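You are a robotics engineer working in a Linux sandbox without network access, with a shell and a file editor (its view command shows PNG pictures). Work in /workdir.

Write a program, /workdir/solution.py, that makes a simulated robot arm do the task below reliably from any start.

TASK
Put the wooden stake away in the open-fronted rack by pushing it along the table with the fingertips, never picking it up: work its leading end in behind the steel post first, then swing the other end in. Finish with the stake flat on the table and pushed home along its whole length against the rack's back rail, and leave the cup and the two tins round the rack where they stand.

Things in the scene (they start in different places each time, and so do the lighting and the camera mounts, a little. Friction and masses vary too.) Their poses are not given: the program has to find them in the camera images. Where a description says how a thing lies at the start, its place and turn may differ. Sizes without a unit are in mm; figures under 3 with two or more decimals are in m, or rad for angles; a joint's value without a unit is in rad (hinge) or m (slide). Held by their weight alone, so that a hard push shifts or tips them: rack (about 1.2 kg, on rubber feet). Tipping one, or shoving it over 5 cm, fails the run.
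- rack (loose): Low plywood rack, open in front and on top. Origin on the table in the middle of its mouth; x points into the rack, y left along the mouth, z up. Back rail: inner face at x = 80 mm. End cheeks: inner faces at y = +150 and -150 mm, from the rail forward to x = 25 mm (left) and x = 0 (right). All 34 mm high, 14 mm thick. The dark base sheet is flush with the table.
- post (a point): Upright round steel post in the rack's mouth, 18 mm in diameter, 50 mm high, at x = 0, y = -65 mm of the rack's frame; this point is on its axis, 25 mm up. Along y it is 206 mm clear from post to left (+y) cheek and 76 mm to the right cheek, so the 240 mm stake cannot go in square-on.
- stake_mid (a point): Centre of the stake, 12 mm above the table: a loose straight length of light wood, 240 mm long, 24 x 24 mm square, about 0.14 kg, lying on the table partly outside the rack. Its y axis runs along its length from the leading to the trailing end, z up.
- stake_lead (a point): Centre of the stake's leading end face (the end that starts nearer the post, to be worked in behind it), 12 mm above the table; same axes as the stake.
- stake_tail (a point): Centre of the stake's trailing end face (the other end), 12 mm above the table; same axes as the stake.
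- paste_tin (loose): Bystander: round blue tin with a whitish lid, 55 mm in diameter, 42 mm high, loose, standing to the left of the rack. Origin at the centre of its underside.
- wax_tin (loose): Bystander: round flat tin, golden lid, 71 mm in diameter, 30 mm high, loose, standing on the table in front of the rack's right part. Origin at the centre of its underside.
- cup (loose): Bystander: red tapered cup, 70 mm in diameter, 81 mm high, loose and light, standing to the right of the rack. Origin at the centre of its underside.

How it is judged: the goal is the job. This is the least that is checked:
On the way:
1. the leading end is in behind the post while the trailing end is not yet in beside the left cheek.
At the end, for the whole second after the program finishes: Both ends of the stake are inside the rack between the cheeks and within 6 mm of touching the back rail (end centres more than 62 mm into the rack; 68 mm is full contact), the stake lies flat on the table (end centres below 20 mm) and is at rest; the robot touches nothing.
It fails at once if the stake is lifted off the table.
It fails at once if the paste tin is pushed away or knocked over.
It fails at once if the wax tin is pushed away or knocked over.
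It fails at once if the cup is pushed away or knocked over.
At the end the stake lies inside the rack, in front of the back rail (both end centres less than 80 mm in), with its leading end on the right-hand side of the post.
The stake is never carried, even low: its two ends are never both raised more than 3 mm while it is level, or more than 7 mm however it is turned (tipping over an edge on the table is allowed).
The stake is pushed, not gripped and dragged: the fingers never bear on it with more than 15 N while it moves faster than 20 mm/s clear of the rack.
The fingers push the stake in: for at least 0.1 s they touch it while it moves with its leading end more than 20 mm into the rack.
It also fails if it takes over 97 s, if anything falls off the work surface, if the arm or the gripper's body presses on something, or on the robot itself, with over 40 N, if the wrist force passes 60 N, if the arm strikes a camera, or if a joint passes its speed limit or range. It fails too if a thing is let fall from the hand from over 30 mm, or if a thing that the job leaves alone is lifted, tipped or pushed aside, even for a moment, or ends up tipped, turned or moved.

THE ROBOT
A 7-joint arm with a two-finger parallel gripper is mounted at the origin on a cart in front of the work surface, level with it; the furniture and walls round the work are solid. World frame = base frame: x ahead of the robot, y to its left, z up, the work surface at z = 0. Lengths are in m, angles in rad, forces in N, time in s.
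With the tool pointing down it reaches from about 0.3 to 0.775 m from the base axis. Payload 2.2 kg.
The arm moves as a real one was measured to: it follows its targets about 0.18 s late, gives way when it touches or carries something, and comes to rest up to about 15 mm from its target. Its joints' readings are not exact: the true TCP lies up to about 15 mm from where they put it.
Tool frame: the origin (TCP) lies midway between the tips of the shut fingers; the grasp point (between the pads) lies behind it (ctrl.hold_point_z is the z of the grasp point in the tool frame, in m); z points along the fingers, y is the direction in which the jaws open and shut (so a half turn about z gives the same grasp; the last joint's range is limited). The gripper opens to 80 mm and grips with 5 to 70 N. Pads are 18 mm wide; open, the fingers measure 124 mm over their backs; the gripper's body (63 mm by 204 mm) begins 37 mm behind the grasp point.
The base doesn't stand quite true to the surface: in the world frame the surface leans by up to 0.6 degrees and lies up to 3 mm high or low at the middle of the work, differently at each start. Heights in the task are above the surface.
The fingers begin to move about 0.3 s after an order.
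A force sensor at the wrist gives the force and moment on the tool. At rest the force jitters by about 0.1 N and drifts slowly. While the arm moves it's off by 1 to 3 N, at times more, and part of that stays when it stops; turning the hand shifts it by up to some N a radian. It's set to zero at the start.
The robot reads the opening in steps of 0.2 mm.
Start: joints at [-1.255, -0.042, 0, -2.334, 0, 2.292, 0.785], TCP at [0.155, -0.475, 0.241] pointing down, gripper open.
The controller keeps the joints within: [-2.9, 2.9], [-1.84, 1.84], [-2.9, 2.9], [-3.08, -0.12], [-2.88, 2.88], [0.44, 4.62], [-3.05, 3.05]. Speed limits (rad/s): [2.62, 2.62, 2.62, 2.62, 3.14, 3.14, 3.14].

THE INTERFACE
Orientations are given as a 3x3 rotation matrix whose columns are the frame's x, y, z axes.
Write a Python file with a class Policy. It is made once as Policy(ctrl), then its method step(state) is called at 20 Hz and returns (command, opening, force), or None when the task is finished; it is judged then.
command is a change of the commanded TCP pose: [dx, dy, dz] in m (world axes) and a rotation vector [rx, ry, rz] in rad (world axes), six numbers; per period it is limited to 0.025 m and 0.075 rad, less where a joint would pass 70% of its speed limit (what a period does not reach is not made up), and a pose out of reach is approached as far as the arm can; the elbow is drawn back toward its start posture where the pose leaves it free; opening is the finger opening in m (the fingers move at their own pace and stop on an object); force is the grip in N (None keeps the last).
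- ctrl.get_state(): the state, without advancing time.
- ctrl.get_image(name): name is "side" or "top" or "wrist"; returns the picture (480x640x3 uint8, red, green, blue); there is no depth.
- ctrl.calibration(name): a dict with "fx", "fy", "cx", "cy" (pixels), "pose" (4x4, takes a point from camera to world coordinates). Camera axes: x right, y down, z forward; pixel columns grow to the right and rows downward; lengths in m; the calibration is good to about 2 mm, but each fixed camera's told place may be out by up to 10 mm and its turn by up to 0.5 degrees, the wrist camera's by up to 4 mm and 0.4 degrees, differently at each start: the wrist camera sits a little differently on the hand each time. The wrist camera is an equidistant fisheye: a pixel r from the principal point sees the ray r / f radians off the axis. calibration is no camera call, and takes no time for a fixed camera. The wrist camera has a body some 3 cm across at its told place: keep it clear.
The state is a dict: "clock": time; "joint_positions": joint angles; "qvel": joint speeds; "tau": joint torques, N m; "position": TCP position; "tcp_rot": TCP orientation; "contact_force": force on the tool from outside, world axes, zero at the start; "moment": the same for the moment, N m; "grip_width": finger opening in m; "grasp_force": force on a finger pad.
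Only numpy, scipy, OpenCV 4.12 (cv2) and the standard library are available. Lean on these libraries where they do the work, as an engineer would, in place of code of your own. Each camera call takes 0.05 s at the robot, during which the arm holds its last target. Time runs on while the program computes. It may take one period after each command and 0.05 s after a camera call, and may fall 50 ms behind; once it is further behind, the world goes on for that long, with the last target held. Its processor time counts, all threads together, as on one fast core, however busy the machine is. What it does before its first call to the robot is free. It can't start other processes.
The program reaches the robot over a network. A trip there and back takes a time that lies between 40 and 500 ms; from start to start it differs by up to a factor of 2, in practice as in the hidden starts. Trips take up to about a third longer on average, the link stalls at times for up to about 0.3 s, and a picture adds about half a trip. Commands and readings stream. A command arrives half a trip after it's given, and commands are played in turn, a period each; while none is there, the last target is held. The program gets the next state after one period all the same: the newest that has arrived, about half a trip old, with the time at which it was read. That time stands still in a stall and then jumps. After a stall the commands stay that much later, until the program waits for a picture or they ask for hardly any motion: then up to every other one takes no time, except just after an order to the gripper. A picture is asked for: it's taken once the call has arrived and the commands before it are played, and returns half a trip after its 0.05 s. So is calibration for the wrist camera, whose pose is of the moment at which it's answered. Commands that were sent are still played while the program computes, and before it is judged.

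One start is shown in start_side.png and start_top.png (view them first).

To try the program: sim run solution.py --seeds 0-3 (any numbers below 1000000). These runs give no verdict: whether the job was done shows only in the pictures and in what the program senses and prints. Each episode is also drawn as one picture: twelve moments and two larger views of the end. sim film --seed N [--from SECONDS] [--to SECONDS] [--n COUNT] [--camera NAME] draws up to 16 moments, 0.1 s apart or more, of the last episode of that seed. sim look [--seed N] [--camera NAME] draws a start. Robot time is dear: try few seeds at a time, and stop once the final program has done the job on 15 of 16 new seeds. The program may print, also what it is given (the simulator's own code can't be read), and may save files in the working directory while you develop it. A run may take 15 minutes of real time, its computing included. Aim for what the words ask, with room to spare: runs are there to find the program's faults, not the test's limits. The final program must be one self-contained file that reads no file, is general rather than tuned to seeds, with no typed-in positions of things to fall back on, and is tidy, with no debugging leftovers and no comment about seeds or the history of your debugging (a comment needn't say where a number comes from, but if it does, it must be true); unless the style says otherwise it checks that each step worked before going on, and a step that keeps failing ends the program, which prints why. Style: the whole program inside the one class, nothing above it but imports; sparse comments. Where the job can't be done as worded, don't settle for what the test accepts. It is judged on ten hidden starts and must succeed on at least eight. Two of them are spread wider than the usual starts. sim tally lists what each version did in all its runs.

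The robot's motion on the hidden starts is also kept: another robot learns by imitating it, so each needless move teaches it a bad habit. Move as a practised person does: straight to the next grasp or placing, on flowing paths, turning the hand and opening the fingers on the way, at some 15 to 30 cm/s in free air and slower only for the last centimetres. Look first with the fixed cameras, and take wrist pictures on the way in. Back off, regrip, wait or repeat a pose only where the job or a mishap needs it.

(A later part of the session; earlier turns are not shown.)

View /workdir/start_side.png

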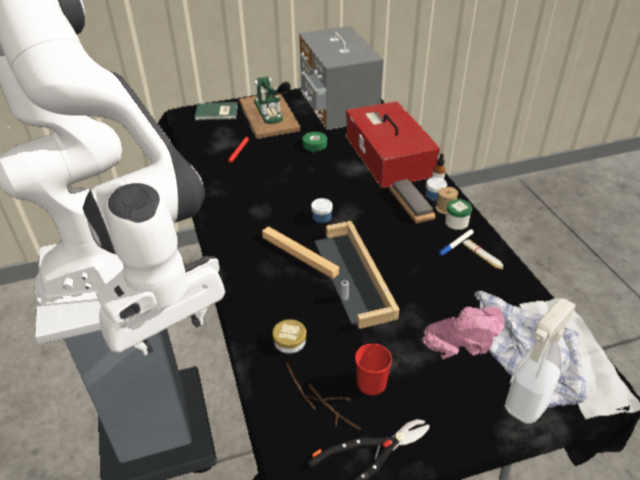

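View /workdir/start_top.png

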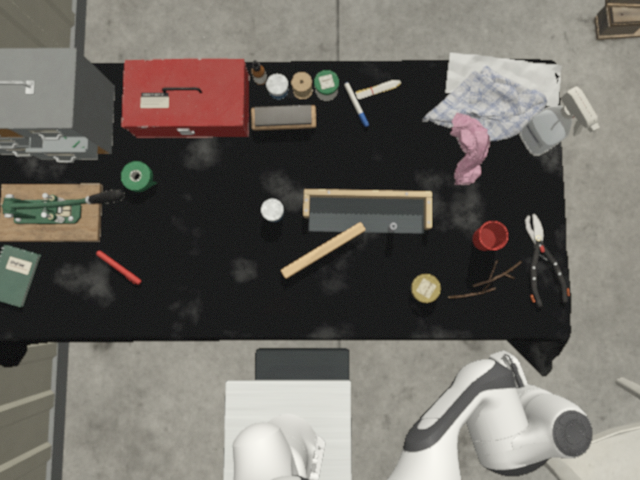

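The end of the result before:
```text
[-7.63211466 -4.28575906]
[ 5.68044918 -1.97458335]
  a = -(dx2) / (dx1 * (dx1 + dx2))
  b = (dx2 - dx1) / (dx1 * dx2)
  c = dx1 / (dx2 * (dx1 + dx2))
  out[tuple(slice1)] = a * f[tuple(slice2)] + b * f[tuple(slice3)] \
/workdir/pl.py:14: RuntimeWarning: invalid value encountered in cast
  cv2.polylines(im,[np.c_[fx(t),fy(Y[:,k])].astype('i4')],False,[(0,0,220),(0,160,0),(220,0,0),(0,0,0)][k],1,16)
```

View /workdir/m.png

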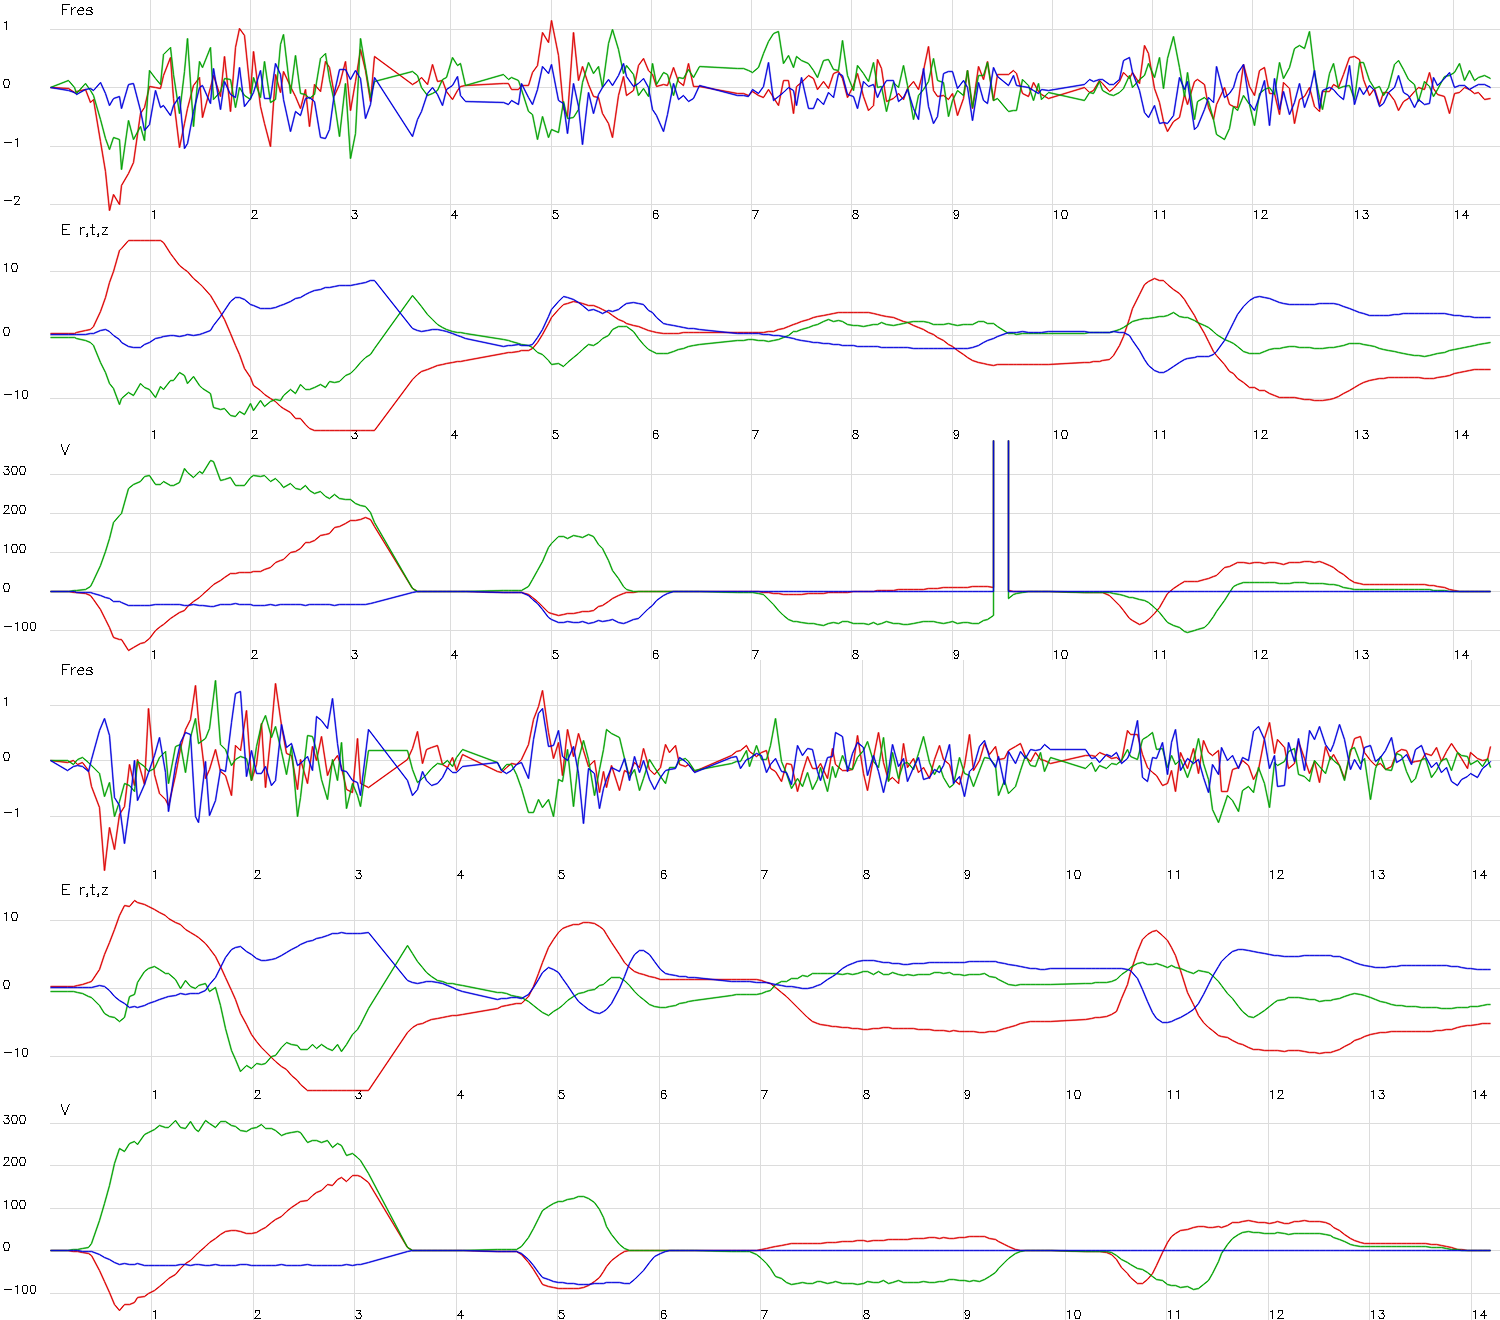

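```bash
cd /workdir; cat > solution.py <<'E'
from collections import deque
from itertools import combinations, product

import cv2
import numpy as np
from scipy.optimize import least_squares
from scipy.spatial.transform import Rotation


class Policy:
    """Pushes the stake in behind the post from its trailing end, then swings that end home.

    self.rack is (x, y, z, yaw) in the world. self.stake is (x, y, angle) in the rack's
    frame, angle 0 being parallel to the rail. Hand poses are (x, y, z, yaw), tool down.
    """

    DT = 0.05
    HALF_LENGTH, HALF_WIDTH = 0.120, 0.012
    RAIL_X, CHEEK_Y = 0.080, 0.150
    POST, POST_RADIUS = np.array([0.0, -0.065]), 0.009
    RACK_BOXES = np.array([[[0.080, -0.164, 0], [0.094, 0.164, 0.034]],
                           [[0.025, 0.150, 0], [0.094, 0.164, 0.034]],
                           [[0.000, -0.164, 0], [0.094, -0.150, 0.034]]])
    STAKE_BOX = np.array([[-0.012, -0.120, 0], [0.012, 0.120, 0.024]])
    HAND_IN_PICTURE = np.array([[0, 405], [270, 420], [325, 335], [470, 335], [555, 400],
                                [640, 395], [640, 480], [0, 480]], np.int32)

    # From the TCP to the stake when the shut fingers push with their back or their side.
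    FINGER_BACK, FINGER_SIDE = 0.016, 0.010
    STAND_OFF = 0.016
    PUSH_Z, CLEAR_Z, VIEW_Z = 0.010, 0.055, 0.140
    LEAD_GOAL_Y = -0.120
    FAST, BRISK, PUSH, GENTLE, CREEP = 0.30, 0.18, 0.10, 0.07, 0.016
    JAM_FORCE, SEAT_FORCE = 7.0, 3.5
    ATTEMPTS = 4

    def __init__(self, ctrl):
        self.ctrl = ctrl
        self.rack = self.stake = self.state = self.mount = None
        self.target = self.start_rot = None
        self.trail = deque(maxlen=20)
        self.trim, self.offset, self.drag = np.zeros(3), np.zeros(3), 0.0
        self.readings = deque(maxlen=80)
        self.tool_bias = np.zeros(3)
        self.fresh = False
        self.script = self._run()

    def step(self, state):
        self.fresh = self.state is None or state["clock"] > self.state["clock"]
        self.state = state
        if self.fresh:
            self.readings.append((state["tcp_rot"], state["contact_force"]))
        command = next(self.script, None)
        return None if command is None else (command, 0.0, 20.0)

    # The job

    def _run(self):
        self.start_rot = self.state["tcp_rot"]
        self.target = np.r_[self.state["position"], np.arctan2(*self.start_rot[1::-1, 0])]
        self.mount = np.linalg.inv(self._tcp(self.state)) @ self.ctrl.calibration("wrist")["pose"]
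        self.lens = {name: self.ctrl.calibration(name) for name in ("top", "wrist")}
        if not any(self._survey() for _ in range(3)):
            print("Stopped: the top camera does not show the rack and the stake.")
            return
        yield from self._move(self._way_in())
        self._learn_force_bias()
        for attempt in range(self.ATTEMPTS + 1):
            if not (yield from self._look(first=attempt == 0)):
                print("Stopped: the wrist camera does not show the rack and the stake.")
                return
            if self._is_home():
                print("The stake is home.")
                return
            if attempt == self.ATTEMPTS:
                break
            trouble = yield from self._stow()
            if trouble:
                print("Looking again:", trouble)
            yield from self._move(self._way_out())
        print("Stopped: the stake is still not home after %d attempts." % self.ATTEMPTS)

    def _stow(self):
        """Does the pushes that are still needed; returns what went wrong, if anything."""
        if not self._is_threaded():
            if self._is_blocked():
                if not (yield from self._nudge()):
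                    return "the nudge met resistance."
                if not (yield from self._look()) or self._is_blocked():
                    return "the leading end does not aim behind the post."
            if not (yield from self._slide()):
                return "the lengthwise push met resistance."
            if not (yield from self._look()) or not self._is_threaded():
                return "the leading end is not far enough in behind the post."
        if not (yield from self._swing()):
            return "the swing was stopped short of the rail."
        return None

    def _nudge(self):
        """Pushes the leading half sideways until it aims behind the post; ends at the tail."""
        along, side = 0.030, -self.HALF_WIDTH - self.FINGER_SIDE
        tail = self._ends(self.stake)[1]
        gap = self._post_gap(self.stake)
        turn = np.clip((0.028 - gap) / np.linalg.norm(self.POST - tail), 0.05, 0.30)
        angle = self.stake[2] + turn
        goal = np.r_[tail + self.HALF_LENGTH * self._axes(angle)[0], angle]
        legs = self._way_down(self._beside(self.stake, along, side - self.STAND_OFF))
        legs.append((self._beside(goal, along, side), self.GENTLE))
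        if not (yield from self._move(legs, self.JAM_FORCE)):
            return False
        self.stake = goal
        lane = side - self.STAND_OFF
        back = -self.HALF_LENGTH - self.FINGER_BACK - self.STAND_OFF
        legs = [(self._beside(goal, along - 0.020, lane), self.PUSH),
                (self._beside(goal, back + 0.014, lane), self.BRISK),
                (self._beside(goal, back, lane + 0.014), self.PUSH),
                (self._beside(goal, back, 0), self.PUSH)]
        return (yield from self._move(legs, self.JAM_FORCE))

    def _slide(self):
        """Pushes on the trailing end face, then rounds the corner to the stake's outer side."""
        course, _ = self._best_course()
        back = -self.HALF_LENGTH - self.FINGER_BACK
        legs = self._way_down(self._beside(self.stake, back - self.STAND_OFF, 0))
        legs.append((self._beside(self.stake, back, 0), self.GENTLE))
        legs += [(self._beside(pose, back, 0), self.PUSH) for pose in course]
        if not (yield from self._move(legs, self.JAM_FORCE)):
            hand = self._in_rack(self.state["position"])
            self.stake = min([self.stake, *course], key=lambda pose: np.linalg.norm(
                self._beside(pose, back, 0)[:2] - hand[:2]))
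            return False
        self.stake = course[-1]
        lane = -self.HALF_WIDTH - self.FINGER_SIDE - self.STAND_OFF
        legs = [(self._beside(self.stake, back - 0.010, -0.010), self.PUSH),
                (self._beside(self.stake, back - 0.008, lane + 0.008), self.PUSH),
                (self._beside(self.stake, back + 0.008, lane), self.PUSH),
                (self._beside(self.stake, self._swing_point(), lane), self.PUSH)]
        return (yield from self._move(legs, self.JAM_FORCE))

    def _swing(self):
        """Pushes on the outer side until the rail is felt through the stake."""
        along, side = self._swing_point(), -self.HALF_WIDTH - self.FINGER_SIDE
        lead = self._ends(self.stake)[0]
        home = np.array([self.RAIL_X - self.HALF_WIDTH, lead[1] + self.HALF_LENGTH - 0.005, 0])
        legs = self._way_down(self._beside(self.stake, along, side - self.STAND_OFF))
        legs.append((self._beside(self.stake, along, side), self.GENTLE))
        near = self._beside(home, along, side - 0.008)
        if near[0] > legs[-1][0][0]:
            legs.append((near, self.PUSH))
        legs.append((self._beside(home, along, side + 0.012), self.CREEP))
        self._learn_force_bias()
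        yield from self._move(legs, self.JAM_FORCE, seat_x=near[0])
        hand = self._in_rack(self.state["position"])
        if hand[0] > near[0]:
            self.stake = home
            return True
        if hand[2] < 2 * self.HALF_WIDTH:
            reach = hand[:2] - lead
            angle = np.arctan2(-reach[0], reach[1]) - np.arcsin(-side / np.linalg.norm(reach))
            self.stake = np.r_[lead - self.HALF_LENGTH * self._axes(angle)[0], angle]
        return False

    def _swing_point(self):
        """Near the tail while that is out, which keeps the hand's body off the post."""
        return -0.078 if self._ends(self.stake)[1][0] < 0.055 else -0.030

    # Geometry in the rack's frame

    @staticmethod
    def _axes(angle):
        """Unit vectors toward the stake's leading end and toward its inner side."""
        s, c = np.sin(angle), np.cos(angle)
        return np.array([s, -c]), np.array([c, s])

    def _ends(self, stake):
        half = self.HALF_LENGTH * self._axes(stake[2])[0]
        return stake[:2] + half, stake[:2] - half

    def _beside(self, stake, along, inward):
        forward, normal = self._axes(stake[2])
        return np.r_[stake[:2] + along * forward + inward * normal, self.PUSH_Z, stake[2]]

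    def _post_gap(self, stake):
        normal = self._axes(stake[2])[1]
        return (stake[:2] - self.POST) @ normal - self.HALF_WIDTH - self.POST_RADIUS

    def _is_threaded(self):
        lead = self._ends(self.stake)[0]
        room = self.CHEEK_Y - lead[1] - 2 * self.HALF_LENGTH
        return room > 0.010 and self._post_gap(self.stake) > -0.005

    def _is_blocked(self):
        ahead = (self.POST - self._ends(self.stake)[0]) @ self._axes(self.stake[2])[0]
        return ahead > 0 and self._best_course()[1] < 0.007 and self._post_gap(self.stake) < 0.018

    def _is_home(self):
        depth = min(end[0] for end in self._ends(self.stake))
        return depth > self.RAIL_X - self.HALF_WIDTH - 0.003 and self._is_threaded()

    def _course(self, steer):
        """Stake poses as the tail is pushed `steer` inward of its axis, and least gap to the post.

        The leading end runs along the stake's axis until the rail guides it.
        """
        lead, tail = self._ends(self.stake)
        angle, poses, gap = self.stake[2], [], np.inf
        while lead[1] > self.LEAD_GOAL_Y and len(poses) < 120:
            tail = tail + 0.003 * self._axes(angle + steer)[0]
            depth = self.RAIL_X - self.HALF_WIDTH * np.cos(angle) - tail[0]
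            angle = min(np.arctan2(lead[0] - tail[0], tail[1] - lead[1]),
                        np.arcsin(min(depth / (2 * self.HALF_LENGTH), 1)))
            forward = self._axes(angle)[0]
            lead = tail + 2 * self.HALF_LENGTH * forward
            poses.append(np.r_[(lead + tail) / 2, angle])
            if (self.POST - lead) @ forward < self.POST_RADIUS:
                gap = min(gap, self._post_gap(poses[-1]))
        return poses, gap

    def _best_course(self):
        courses = [self._course(np.radians(steer)) for steer in (0, 6, -6, 12, -12, 18, 24)]
        return max(courses, key=lambda course: min(course[1], 0.012))

    # Paths: lists of (hand pose in the rack's frame, speed)

    def _view_pose(self):
        pose = self._beside(self.stake, 0 if self._is_blocked() else -0.045, 0.030)
        return np.array([min(pose[0], 0.025), pose[1], self.VIEW_Z, pose[3]])

    def _way_in(self):
        """A curve that bows away from the robot's base and eases off at the view pose."""
        start, end = self._in_rack(self.target), self._view_pose()
        bend = (start + end) / 2 + [0.09, -0.03, 0.02, 0]
        return [((1 - t) ** 2 * start + 2 * t * (1 - t) * bend + t ** 2 * end,
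                 min(self.FAST, 0.10 + 3 * (1 - t))) for t in np.linspace(0, 1, 31)[1:]]

    def _way_down(self, pose):
        if self._in_rack(self.target)[2] < self.CLEAR_Z:
            return []
        return [(np.r_[pose[:2], self.CLEAR_Z, pose[3]], self.BRISK), (pose, self.PUSH)]

    def _way_out(self):
        hand = self._in_rack(np.r_[self.state["position"], self.target[3]])
        force = self._turn(-self.rack[3])[:2, :2] @ self._force()[:2]
        away = hand[:2] + 0.010 * force / max(np.linalg.norm(force), 2.0)
        return [(np.r_[away, hand[2] + 0.003, hand[3]], self.PUSH),
                (np.r_[away, max(hand[2], self.CLEAR_Z), hand[3]], self.BRISK),
                (self._view_pose(), self.BRISK)]

    # Motion

    @staticmethod
    def _turn(yaw):
        s, c = np.sin(yaw), np.cos(yaw)
        return np.array([[c, -s, 0], [s, c, 0], [0, 0, 1]])

    @staticmethod
    def _tcp(state):
        return np.block([[state["tcp_rot"], state["position"][:, None]], [np.zeros(3), 1]])

    def _in_rack(self, pose):
        return np.r_[(pose[:3] - self.rack[:3]) @ self._turn(self.rack[3]), pose[3:] - self.rack[3]]

    def _in_world(self, pose):
        return self.rack + np.r_[self._turn(self.rack[3]) @ pose[:3], pose[3]]

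    def _move(self, legs, max_force=np.inf, seat_x=np.inf):
        """Follows the legs with rounded corners; returns False if a force cut the move short."""
        poses = np.array([self.target] + [self._in_world(pose) for pose, _ in legs])
        steps = np.diff(poses, axis=0)
        spans = np.maximum(np.linalg.norm(steps[:, :3], axis=1) / [speed for _, speed in legs],
                           np.abs(steps[:, 3]) / 1.1)
        times = np.r_[0, np.cumsum(spans)]
        ticks = np.arange(0, times[-1] + self.DT, self.DT)
        window = np.hanning(9)[1:-1]
        changes = [np.convolve(np.diff(np.interp(ticks, times, column)), window / window.sum())
                   for column in poses.T]
        for change in np.transpose(changes):
            seating = self._in_rack(self.state["position"])[0] > seat_x
            if np.linalg.norm(self._force()) > (self.SEAT_FORCE if seating else max_force):
                return False
            yield self._command(change)
        return True

    def _command(self, change):
        """Advances the target, making up for joint friction and for drift off the path."""
        self.target = self.target + change
        self.trail.append(self.target[:3])
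        outward = self.target[:2] / np.linalg.norm(self.target[:2])
        radial = change[:2] @ outward
        travel = abs(radial) + abs(change[2])
        if travel > 0:
            self.drag += (radial / travel - self.drag) * (1 - np.exp(-travel / 0.003))
        if self.fresh and np.linalg.norm(self.state["qvel"]) < 0.6:
            self.trim = np.clip(self.trim + 0.07 * self._off_path(), -0.012, 0.012)
        offset = self.trim + self.drag * np.r_[0.005 * outward, -0.0035]
        command = np.r_[change[:3] + offset - self.offset, 0, 0, change[3]]
        self.offset = offset
        return command

    def _off_path(self):
        """From the TCP to the nearest point of the recent targets, which ignores the arm's lag."""
        trail = np.array([self.trail[0], *self.trail])
        start, span = trail[:-1] - self.state["position"], np.diff(trail, axis=0)
        share = np.clip(-(start * span).sum(1) / ((span ** 2).sum(1) + 1e-12), 0, 1)
        return min(start + share[:, None] * span, key=np.linalg.norm)

    def _learn_force_bias(self):
        """The sensor's zero error turns with the tool; fits it to recent readings in free air."""
        recent = list(self.readings)[-4:]
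        turns = np.vstack([(rot - self.start_rot)[:2, :2] for rot, _ in recent])
        forces = np.concatenate([force[:2] for _, force in recent])
        self.tool_bias[:2] = np.linalg.lstsq(turns, forces, rcond=None)[0]

    def _force(self):
        return np.mean([force - (rot - self.start_rot) @ self.tool_bias
                        for rot, force in list(self.readings)[-2:]], axis=0)

    # Vision

    def _survey(self):
        """Finds the rack and the stake in a top picture."""
        lens, cell, height = self.lens["top"], 0.004, 0.030
        picture = self.ctrl.get_image("top").astype(np.float32)
        xs, ys = np.arange(0.20, 0.92, cell), np.arange(-0.50, 0.56, cell)
        grid = np.stack(np.meshgrid(xs, ys, [height], indexing="ij"), -1)[:, :, 0]
        pixels = self._project(grid, lens["pose"], lens, False).astype(np.float32)
        red, green, blue = cv2.split(cv2.remap(picture, pixels, None, cv2.INTER_LINEAR))
        wood = np.clip((red - blue) / 35, 0, 1) * (green > 0.7 * red) * (red > 90)

        score, index, yaw = self._match(wood, self.RACK_BOXES, np.radians(np.arange(-36, 37, 3)), cell)
        self.rack = np.r_[grid[index][:2], 0, yaw]
        x, y, _ = np.moveaxis((grid - self.rack[:3]) @ self._turn(yaw), -1, 0)
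        on_rack = (x > 0.072) | ((x > 0.018) & (y > 0.142)) | (y < -0.142)
        wood[on_rack | (x < -0.28) | (y > 0.36)] = 0
        angles = yaw + np.radians(np.arange(0, 73, 3))
        stake_score, index, angle = self._match(wood, [self.STAKE_BOX], angles, cell)
        self.stake = np.r_[self._in_rack(grid[index])[:2], angle - yaw]
        spread = [0.01, 0.01, 0.001, 0.05, 0.001, 0.001, 0.01, 0.01, 0.05]
        return min(score, stake_score) > 0.5 and self._fit(
            picture, lens["pose"], lens, False, self.rack[:3], spread, (5, 3))

    def _match(self, wood, boxes, angles, cell):
        """Best (score, cell of the origin, angle) for the boxes' outline in a plan view."""
        best = (-1, (0, 0), 0)
        for angle in angles:
            outlines = np.array([[[a[0], a[1]], [b[0], a[1]], [b[0], b[1]], [a[0], b[1]]]
                                 for a, b in boxes]) @ self._turn(angle)[:2, :2].T / cell
            low = np.floor(outlines.min((0, 1))).astype(int) - 3
            shape = np.ceil(outlines.max((0, 1))).astype(int) + 4 - low
            template = np.zeros(shape, np.float32)
            for outline in outlines:
                corners = np.rint((outline - low)[:, ::-1] * 16).astype(np.int32)
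                cv2.fillConvexPoly(template, corners, 1, shift=4)
            weights = template - 0.3 * (cv2.dilate(template, np.ones((7, 7))) - template)
            scores = cv2.matchTemplate(wood, weights / template.sum(), cv2.TM_CCORR)
            _, score, _, (column, row) = cv2.minMaxLoc(scores)
            if score > best[0]:
                best = (score, tuple(np.clip([row, column] - low, 0, np.array(wood.shape) - 1)), angle)
        return best

    def _look(self, first=False):
        """Updates both poses from a wrist picture, in the frame that the joint readings define."""
        if first:
            spread = [0.02, 0.02, 0.01, 0.03, 0.015, 0.015, 0.002, 0.002, 0.01]
        else:
            spread = [0.003, 0.003, 0.002, 0.008, 0.008, 0.008, 0.02, 0.02, 0.15]
        for reach in ((48, 20, 6, 3), (90, 48, 20, 6, 3)):
            for _ in range(3):
                yield self._command(np.zeros(4))
            picture = self.ctrl.get_image("wrist").astype(np.float32)
            cv2.fillPoly(picture, [self.HAND_IN_PICTURE], (np.nan,) * 3)
            tcp = self._tcp(self.ctrl.get_state())
            if self._fit(picture, tcp @ self.mount, self.lens["wrist"], True, tcp[:3, 3], spread, reach):
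                return True
        return False

    @staticmethod
    def _project(points, camera, lens, fisheye):
        local = (points - camera[:3, 3]) @ camera[:3, :3]
        radius = np.linalg.norm(local[..., :2], axis=-1, keepdims=True) + 1e-9
        scale = np.arctan2(radius, local[..., 2:]) / radius if fisheye else 1 / local[..., 2:]
        return local[..., :2] * scale * [lens["fx"], lens["fy"]] + [lens["cx"], lens["cy"]]

    def _frames(self, model, pivot):
        """World (rotation, origin) of rack and stake; model is rack, two tilts about pivot, stake."""
        tilt = Rotation.from_rotvec([model[4], model[5], 0]).as_matrix()
        rot, origin = tilt @ self._turn(model[3]), pivot + tilt @ (model[:3] - pivot)
        return (rot, origin), (rot @ self._turn(model[8]), origin + rot[:, :2] @ model[6:8])

    def _outline(self, frames, eye):
        """Rows of (body, point, edge direction, outward direction) on the wood's silhouette."""
        boxes = [(0, box) for box in self.RACK_BOXES] + [(1, self.STAKE_BOX)]
        eyes = [(eye - origin) @ rot for rot, origin in frames]
        rows = []
        for (body, box), (i, j), (a, b) in product(boxes, combinations(range(3), 2),
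                                                    product((0, 1), repeat=2)):
            if ((eyes[body][i] > box[a, i]) == a) == ((eyes[body][j] > box[b, j]) == b):
                continue
            k = 3 - i - j
            length = box[1, k] - box[0, k]
            edge = np.zeros((max(6, int(length / 0.005)), 10))
            edge[:, [0, 1 + i, 1 + j, 4 + k, 7 + i, 7 + j]] = (
                body, box[a, i], box[b, j], 1, 2 * a - 1, 2 * b - 1)
            edge[:, 1 + k] = np.linspace(box[0, k] + 0.003, box[1, k] - 0.003, len(edge))
            rows.append(edge)
        rows = np.vstack(rows)
        outside = self._place(rows[:, 0], rows[:, 1:4] + 0.003 * rows[:, 7:], frames)
        clear = np.ones(len(rows), bool)
        for body, box in boxes:
            rays = (outside - eye) @ frames[body][0]
            hits = (box[:, None] - eyes[body]) / np.where(rays == 0, 1e-12, rays)
            clear &= hits.min(0).max(1) > hits.max(0).min(1)
        return np.split(rows[clear], [1, 4, 7], axis=1)

    @staticmethod
    def _place(body, points, frames):
        rack, stake = (points @ rot.T + origin for rot, origin in frames)
        return np.where(body.reshape(-1, 1) > 0, stake, rack)

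    @staticmethod
    def _find_edges(signal, pixels, normals, reach):
        """Offset along each normal to the best step from wood to background, NaN if there is none."""
        offsets = np.arange(-reach - 3, reach + 4)
        samples = (pixels[:, None] + offsets[:, None] * normals[:, None]).astype(np.float32)
        profile = cv2.remap(signal, samples, None, cv2.INTER_LINEAR, borderValue=np.nan)
        drop = np.nan_to_num(profile[:, 1:-3] - profile[:, 3:-1])
        beyond = np.nan_to_num(profile[:, 6:], nan=np.inf)
        score = drop[:, 1:-1] / (1 + (np.maximum(beyond, 0) / 170) ** 4)
        peak = (drop[:, 1:-1] >= drop[:, :-2]) & (drop[:, 1:-1] >= drop[:, 2:])
        best = (score * peak / (1 + 0.5 * (offsets[3:-3] / reach) ** 2)).argmax(1)
        row = np.arange(len(best))
        left, middle, right = (drop[row, best + k] for k in range(3))
        found = best - reach + (right - left) / np.maximum(4 * middle - 2 * left - 2 * right, 1e-6)
        return np.where((score * peak)[row, best] > 15, found, np.nan), np.isfinite(profile[:, reach + 3])

    def _fit(self, picture, camera, lens, fisheye, pivot, spread, reaches):
        """Fits the silhouettes to the picture's edges and keeps the result if they agree."""
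        red, _, blue = cv2.split(picture)
        signal = cv2.GaussianBlur(2.3 * red - 1.3 * blue, (3, 3), 0)
        model = prior = np.r_[self.rack, 0, 0, self.stake]

        def show(values, body, points):
            world = self._place(body, points, self._frames(values, pivot))
            return self._project(world, camera, lens, fisheye)

        for reach in reaches:
            body, points, along, outward = self._outline(self._frames(model, pivot), camera[:3, 3])
            pixels = show(model, body, points)
            normals = (show(model, body, points + 1e-4 * along) - pixels) @ [[0, 1], [-1, 0]]
            normals *= np.sign((normals * (show(model, body, points + 1e-4 * outward) - pixels)).sum(1))[:, None]
            normals /= np.linalg.norm(normals, axis=1, keepdims=True) + 1e-12
            found, in_view = self._find_edges(signal, pixels, normals, reach)
            seen = np.isfinite(found)
            slopes = np.transpose([((show(model + 1e-5 * unit, body, points) - pixels) * normals).sum(1)
                                   for unit in np.eye(9)]) / 1e-5
            # Neighbouring edge points err together, so each counts for little against the prior.
            noise = max(1.0, reach / 5)
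            system = np.vstack([slopes[seen] * spread / noise, 3 * np.eye(9)])
            wanted = np.r_[found[seen] / noise, 3 * (prior - model) / spread]
            change = self._solve(system, wanted, seen.sum()) * spread
            model = model + change
        agrees = np.abs(np.nan_to_num(found, nan=np.inf) - slopes @ change) < 1.5
        for part in (0, 1):
            mine = in_view & (body[:, 0] == part)
            if mine.any() and agrees[mine].mean() < 0.55 or part == 1 and agrees[mine].sum() < 15:
                return False
        self.rack, self.stake = model[:4], model[6:]
        return True

    @staticmethod
    def _solve(system, wanted, robust_rows):
        """Linear least squares with a Cauchy loss on the first rows."""
        def loss(z):
            robust = np.arange(len(z)) < robust_rows
            return np.where(robust, [np.log1p(z), 1 / (1 + z), -1 / (1 + z) ** 2],
                            [z, np.ones_like(z), np.zeros_like(z)])

        return least_squares(lambda x: system @ x - wanted, np.zeros(system.shape[1]),
                             lambda x: system, loss=loss, ftol=1e-4, max_nfev=30).x
E
cat > tv.py <<'E'
import pickle,numpy as np,cv2,time
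from solution import Policy
np.set_printoptions(precision=1,suppress=True,linewidth=150)
class C:
    def get_image(s,n): return s.im
def fmt(p): return np.r_[p.rack[:3]*1e3,np.degrees(p.rack[3])],np.r_[p._ends(p.stake)[0]*1e3,np.degrees(p.stake[2])],np.r_[p._in_world(np.r_[p._ends(p.stake)[1],0,0])[:2]*1e3]
def draw(p,im,cam,lens,fe):
    fr=p._frames(np.r_[p.rack,0,0,p.stake],p.rack[:3]); b,pt,_,_=p._outline(fr,cam[:3,3]); px=p._project(p._place(b,pt,fr),cam,lens,fe)
    im=im[:,:,::-1].copy()
    for q in px: cv2.circle(im,tuple(np.rint(q*8).astype(int)),8,(255,0,255),-1,16,3)
    return im
if __name__=='__main__':
  ims=[];rng=np.random.default_rng(0)
  for k in (0,1):
    d=pickle.load(open('data/e%d.pkl'%k,'rb')); P=d['pics']; c=C(); p=Policy(c); p.lens={'top':P[0][2],'wrist':P[1][2]}; c.im=P[0][1]
    t=time.process_time(); print(p._survey(),*fmt(p),time.process_time()-t); r0,s0=p.rack,p.stake
    mount=np.linalg.inv(p._tcp(P[4][5]))@P[4][2]['pose']
    for n,im,cal,a,b,e in P[1:6]:
        p.rack,p.stake=r0,s0; tcp=p._tcp(b); pic=im.astype('f4'); cv2.fillPoly(pic,[p.HAND_IN_PICTURE],(np.nan,)*3)
        sp=[0.02, 0.02, 0.01, 0.03, 0.015, 0.015, 0.002, 0.002, 0.01]
        t=time.process_time(); ok=p._fit(pic,tcp@mount,cal,True,tcp[:3,3],sp,(48,20,6,3)); print(ok,*fmt(p),round(time.process_time()-t,3))
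        ims.append(draw(p,im,tcp@mount,cal,True))
        if im is P[2][1]:
            r1,s1=p.rack,p.stake; res=[]
            for i in range(60):
                p.rack=r1+np.r_[rng.uniform(-.03,.03,2),rng.uniform(-.015,.015),rng.uniform(-.03,.03)]; p.stake=s0
                ok=p._fit(pic,tcp@mount,cal,True,tcp[:3,3],sp,(48,20,6,3)) or p._fit(pic,tcp@mount,cal,True,tcp[:3,3],sp,(90,48,20,6,3))
                res.append((ok,np.abs(p.rack-r1)[:3].max()*1e3))
            res=np.array(res); print('  basin',res[:,0].mean(),np.sort(res[res[:,0]>0,1])[-6:])
  cv2.imwrite('w.png',np.vstack([np.hstack(ims[1:4]),np.hstack(ims[6:9]),np.hstack([ims[0],ims[4],ims[9]])]))
  bad=0
  for s in range(60):
    c.im=cv2.imread('looks/t%d.png'%s)[:,:,::-1].copy(); ok=p._survey(); co,g=p._best_course()
    print(s,ok,fmt(p)[1],round(p._post_gap(p.stake)*1e3),round(g*1e3),p._is_blocked(),round(np.degrees(co[-1][2])),end=' | ' if s%2==0 else '\n')
E
OMP_NUM_THREADS=1 python3 tv.py
```

View /workdir/w.png

```text
True [582.   19.4   0.2 -11.5] [23.6 42.5 36.5] [512.3 273.9] 0.049953882000000005
True [585.2  25.6   5.9 -11.3] [24.2 41.4 36.7] [514.2 278.3] 0.016
True [578.   12.8   8.8 -11.8] [23.5 41.9 36.5] [509.5 267.1] 0.016
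  basin 1.0 [0.5 0.5 0.5 0.5 0.5 0.5]
True [576.3  11.7   8.3 -11.8] [23.5 42.4 36.5] [507.8 266.4] 0.016
True [578.2  15.2  10.2 -11.3] [23.5 41.1 36.2] [508.3 268.6] 0.016
False [582.   19.4   0.2 -11.5] [23.6 42.5 36.5] [512.3 273.9] 0.017
True [644.2  24.7   0.1   6.4] [-0.1 14.6 30.8] [497.2 230.2] 0.047958532
True [664.6  24.2  -0.3   7.2] [-0.9 14.9 31. ] [513.6 227.5] 0.017
True [654.2   8.7   3.6   5.8] [-1.2 15.3 30.9] [508.1 216.2] 0.016
  basin 1.0 [0.5 0.6 0.6 0.6 0.6 0.7]
True [652.    7.5   2.3   5.9] [-0.2 14.4 30.8] [507.3 214.4] 0.013
True [655.3  11.4   5.3   6.1] [-1.5 13.9 30.6] [508.9 217.5] 0.014
False [644.2  24.7   0.1   6.4] [-0.1 14.6 30.8] [497.2 230.2] 0.016
0 True [25.2 40.3 36.3] 62 19 False 24 | 1 True [-0.1 14.6 30.8] 20 13 False 28
2 True [-0.3 15.8 24.8] 13 13 False 25 | 3 True [-12.7   9.4  26.7] 1 1 True 27
4 True [ 1.8  8.1 26.7] 13 13 False 27 | 5 True [-16.6   2.1  24.5] -8 -8 True 28
6 True [19.3 19.1 29.4] 37 20 False 24 | 7 True [10.9 41.6 38.3] 54 15 False 27
8 True [16.7 10.1 30.2] 31 17 False 26 | 9 True [29.7 40.7 39.3] 69 18 False 25
10 True [21.2  7.7 38.4] 41 15 False 26 | 11 True [-13.4  29.3  25.8] 8 8 False 30
12 True [-5.7 -2.  25.9] 1 1 True 26 | 13 True [-19.1  27.9  23.9] -1 0 True 33
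14 True [19.7 25.5 36. ] 48 16 False 26 | 15 True [ 5.7  3.  29.8] 18 13 False 28
16 True [25.3  3.7 38.6] 42 12 False 29 | 17 True [ 3.  17.4 34.7] 28 12 False 29
18 True [27.  19.9 33.6] 48 19 False 25 | 19 True [ 7.3 23.  33. ] 33 15 False 27
20 True [22.  10.9 41.2] 46 14 False 28 | 21 True [ 2.3 27.2 25.6] 21 19 False 25
22 True [20.3 39.8 37.8] 59 17 False 25 | 23 True [ 6.3 23.7 27.4] 25 18 False 25
24 True [-2.4 14.6 25.1] 11 11 False 25 | 25 True [ 4.7  9.5 37.3] 28 13 False 28
26 True [ 9.6 10.9 26.9] 22 18 False 25 | 27 True [14.8 20.3 27.6] 32 19 False 23
28 True [ 8.3 22.4 40.2] 42 14 False 27 | 29 True [-4.6 -3.2 30.2] 6 6 True 30
30 True [ 6.7 23.2 25.8] 23 18 False 24 | 31 True [ 6.2 -8.6 27. ] 10 10 False 27
32 True [20.4 39.7 35.5] 56 18 False 24 | 33 True [13.8 13.1 32.9] 33 15 False 27
34 True [20.6 37.9 39.9] 61 15 False 26 | 35 True [ 9.2  6.9 39.4] 32 13 False 29
36 True [26.  26.6 38.5] 56 15 False 26 | 37 True [-9.3  7.5 24.8] 1 1 True 25
38 True [21.6  1.1 32.3] 33 16 False 27 | 39 True [ 3.8 23.8 27.6] 24 17 False 25
40 True [10.1 32.  29.5] 36 19 False 24 | 41 True [23.2 14.  34.2] 43 16 False 26
42 True [ 6.4 42.6 37. ] 49 15 False 27 | 43 True [ 5.3  1.5 28.8] 16 14 False 28
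44 True [-4.7 28.6 29.6] 21 14 False 27 | 45 True [13.1 30.3 34.1] 43 17 False 26
46 True [29.2  8.3 37.1] 46 15 False 27 | 47 True [32.8 20.5 38.6] 58 16 False 26
48 True [17.4 28.  33.3] 45 18 False 25 | 49 True [29.1  8.1 41.1] 49 15 False 27
50 True [ 4.3 23.3 33.4] 31 14 False 28 | 51 True [24.4 12.3 36.5] 45 15 False 27
52 True [-3.2 26.9 24.1] 14 14 False 24 | 53 True [ 4.4 28.1 35. ] 36 14 False 28
54 True [-12.3   5.8  26.4] -1 -1 True 26 | 55 True [21.4 38.4 39.7] 62 16 False 26
56 True [ 8.5  2.7 30.1] 20 14 False 28 | 57 True [13.2  9.  36. ] 33 12 False 29
58 True [ 9.2 -3.9 26.5] 14 14 False 27 | 59 True [14.9 12.9 40.5] 41 14 False 28
```

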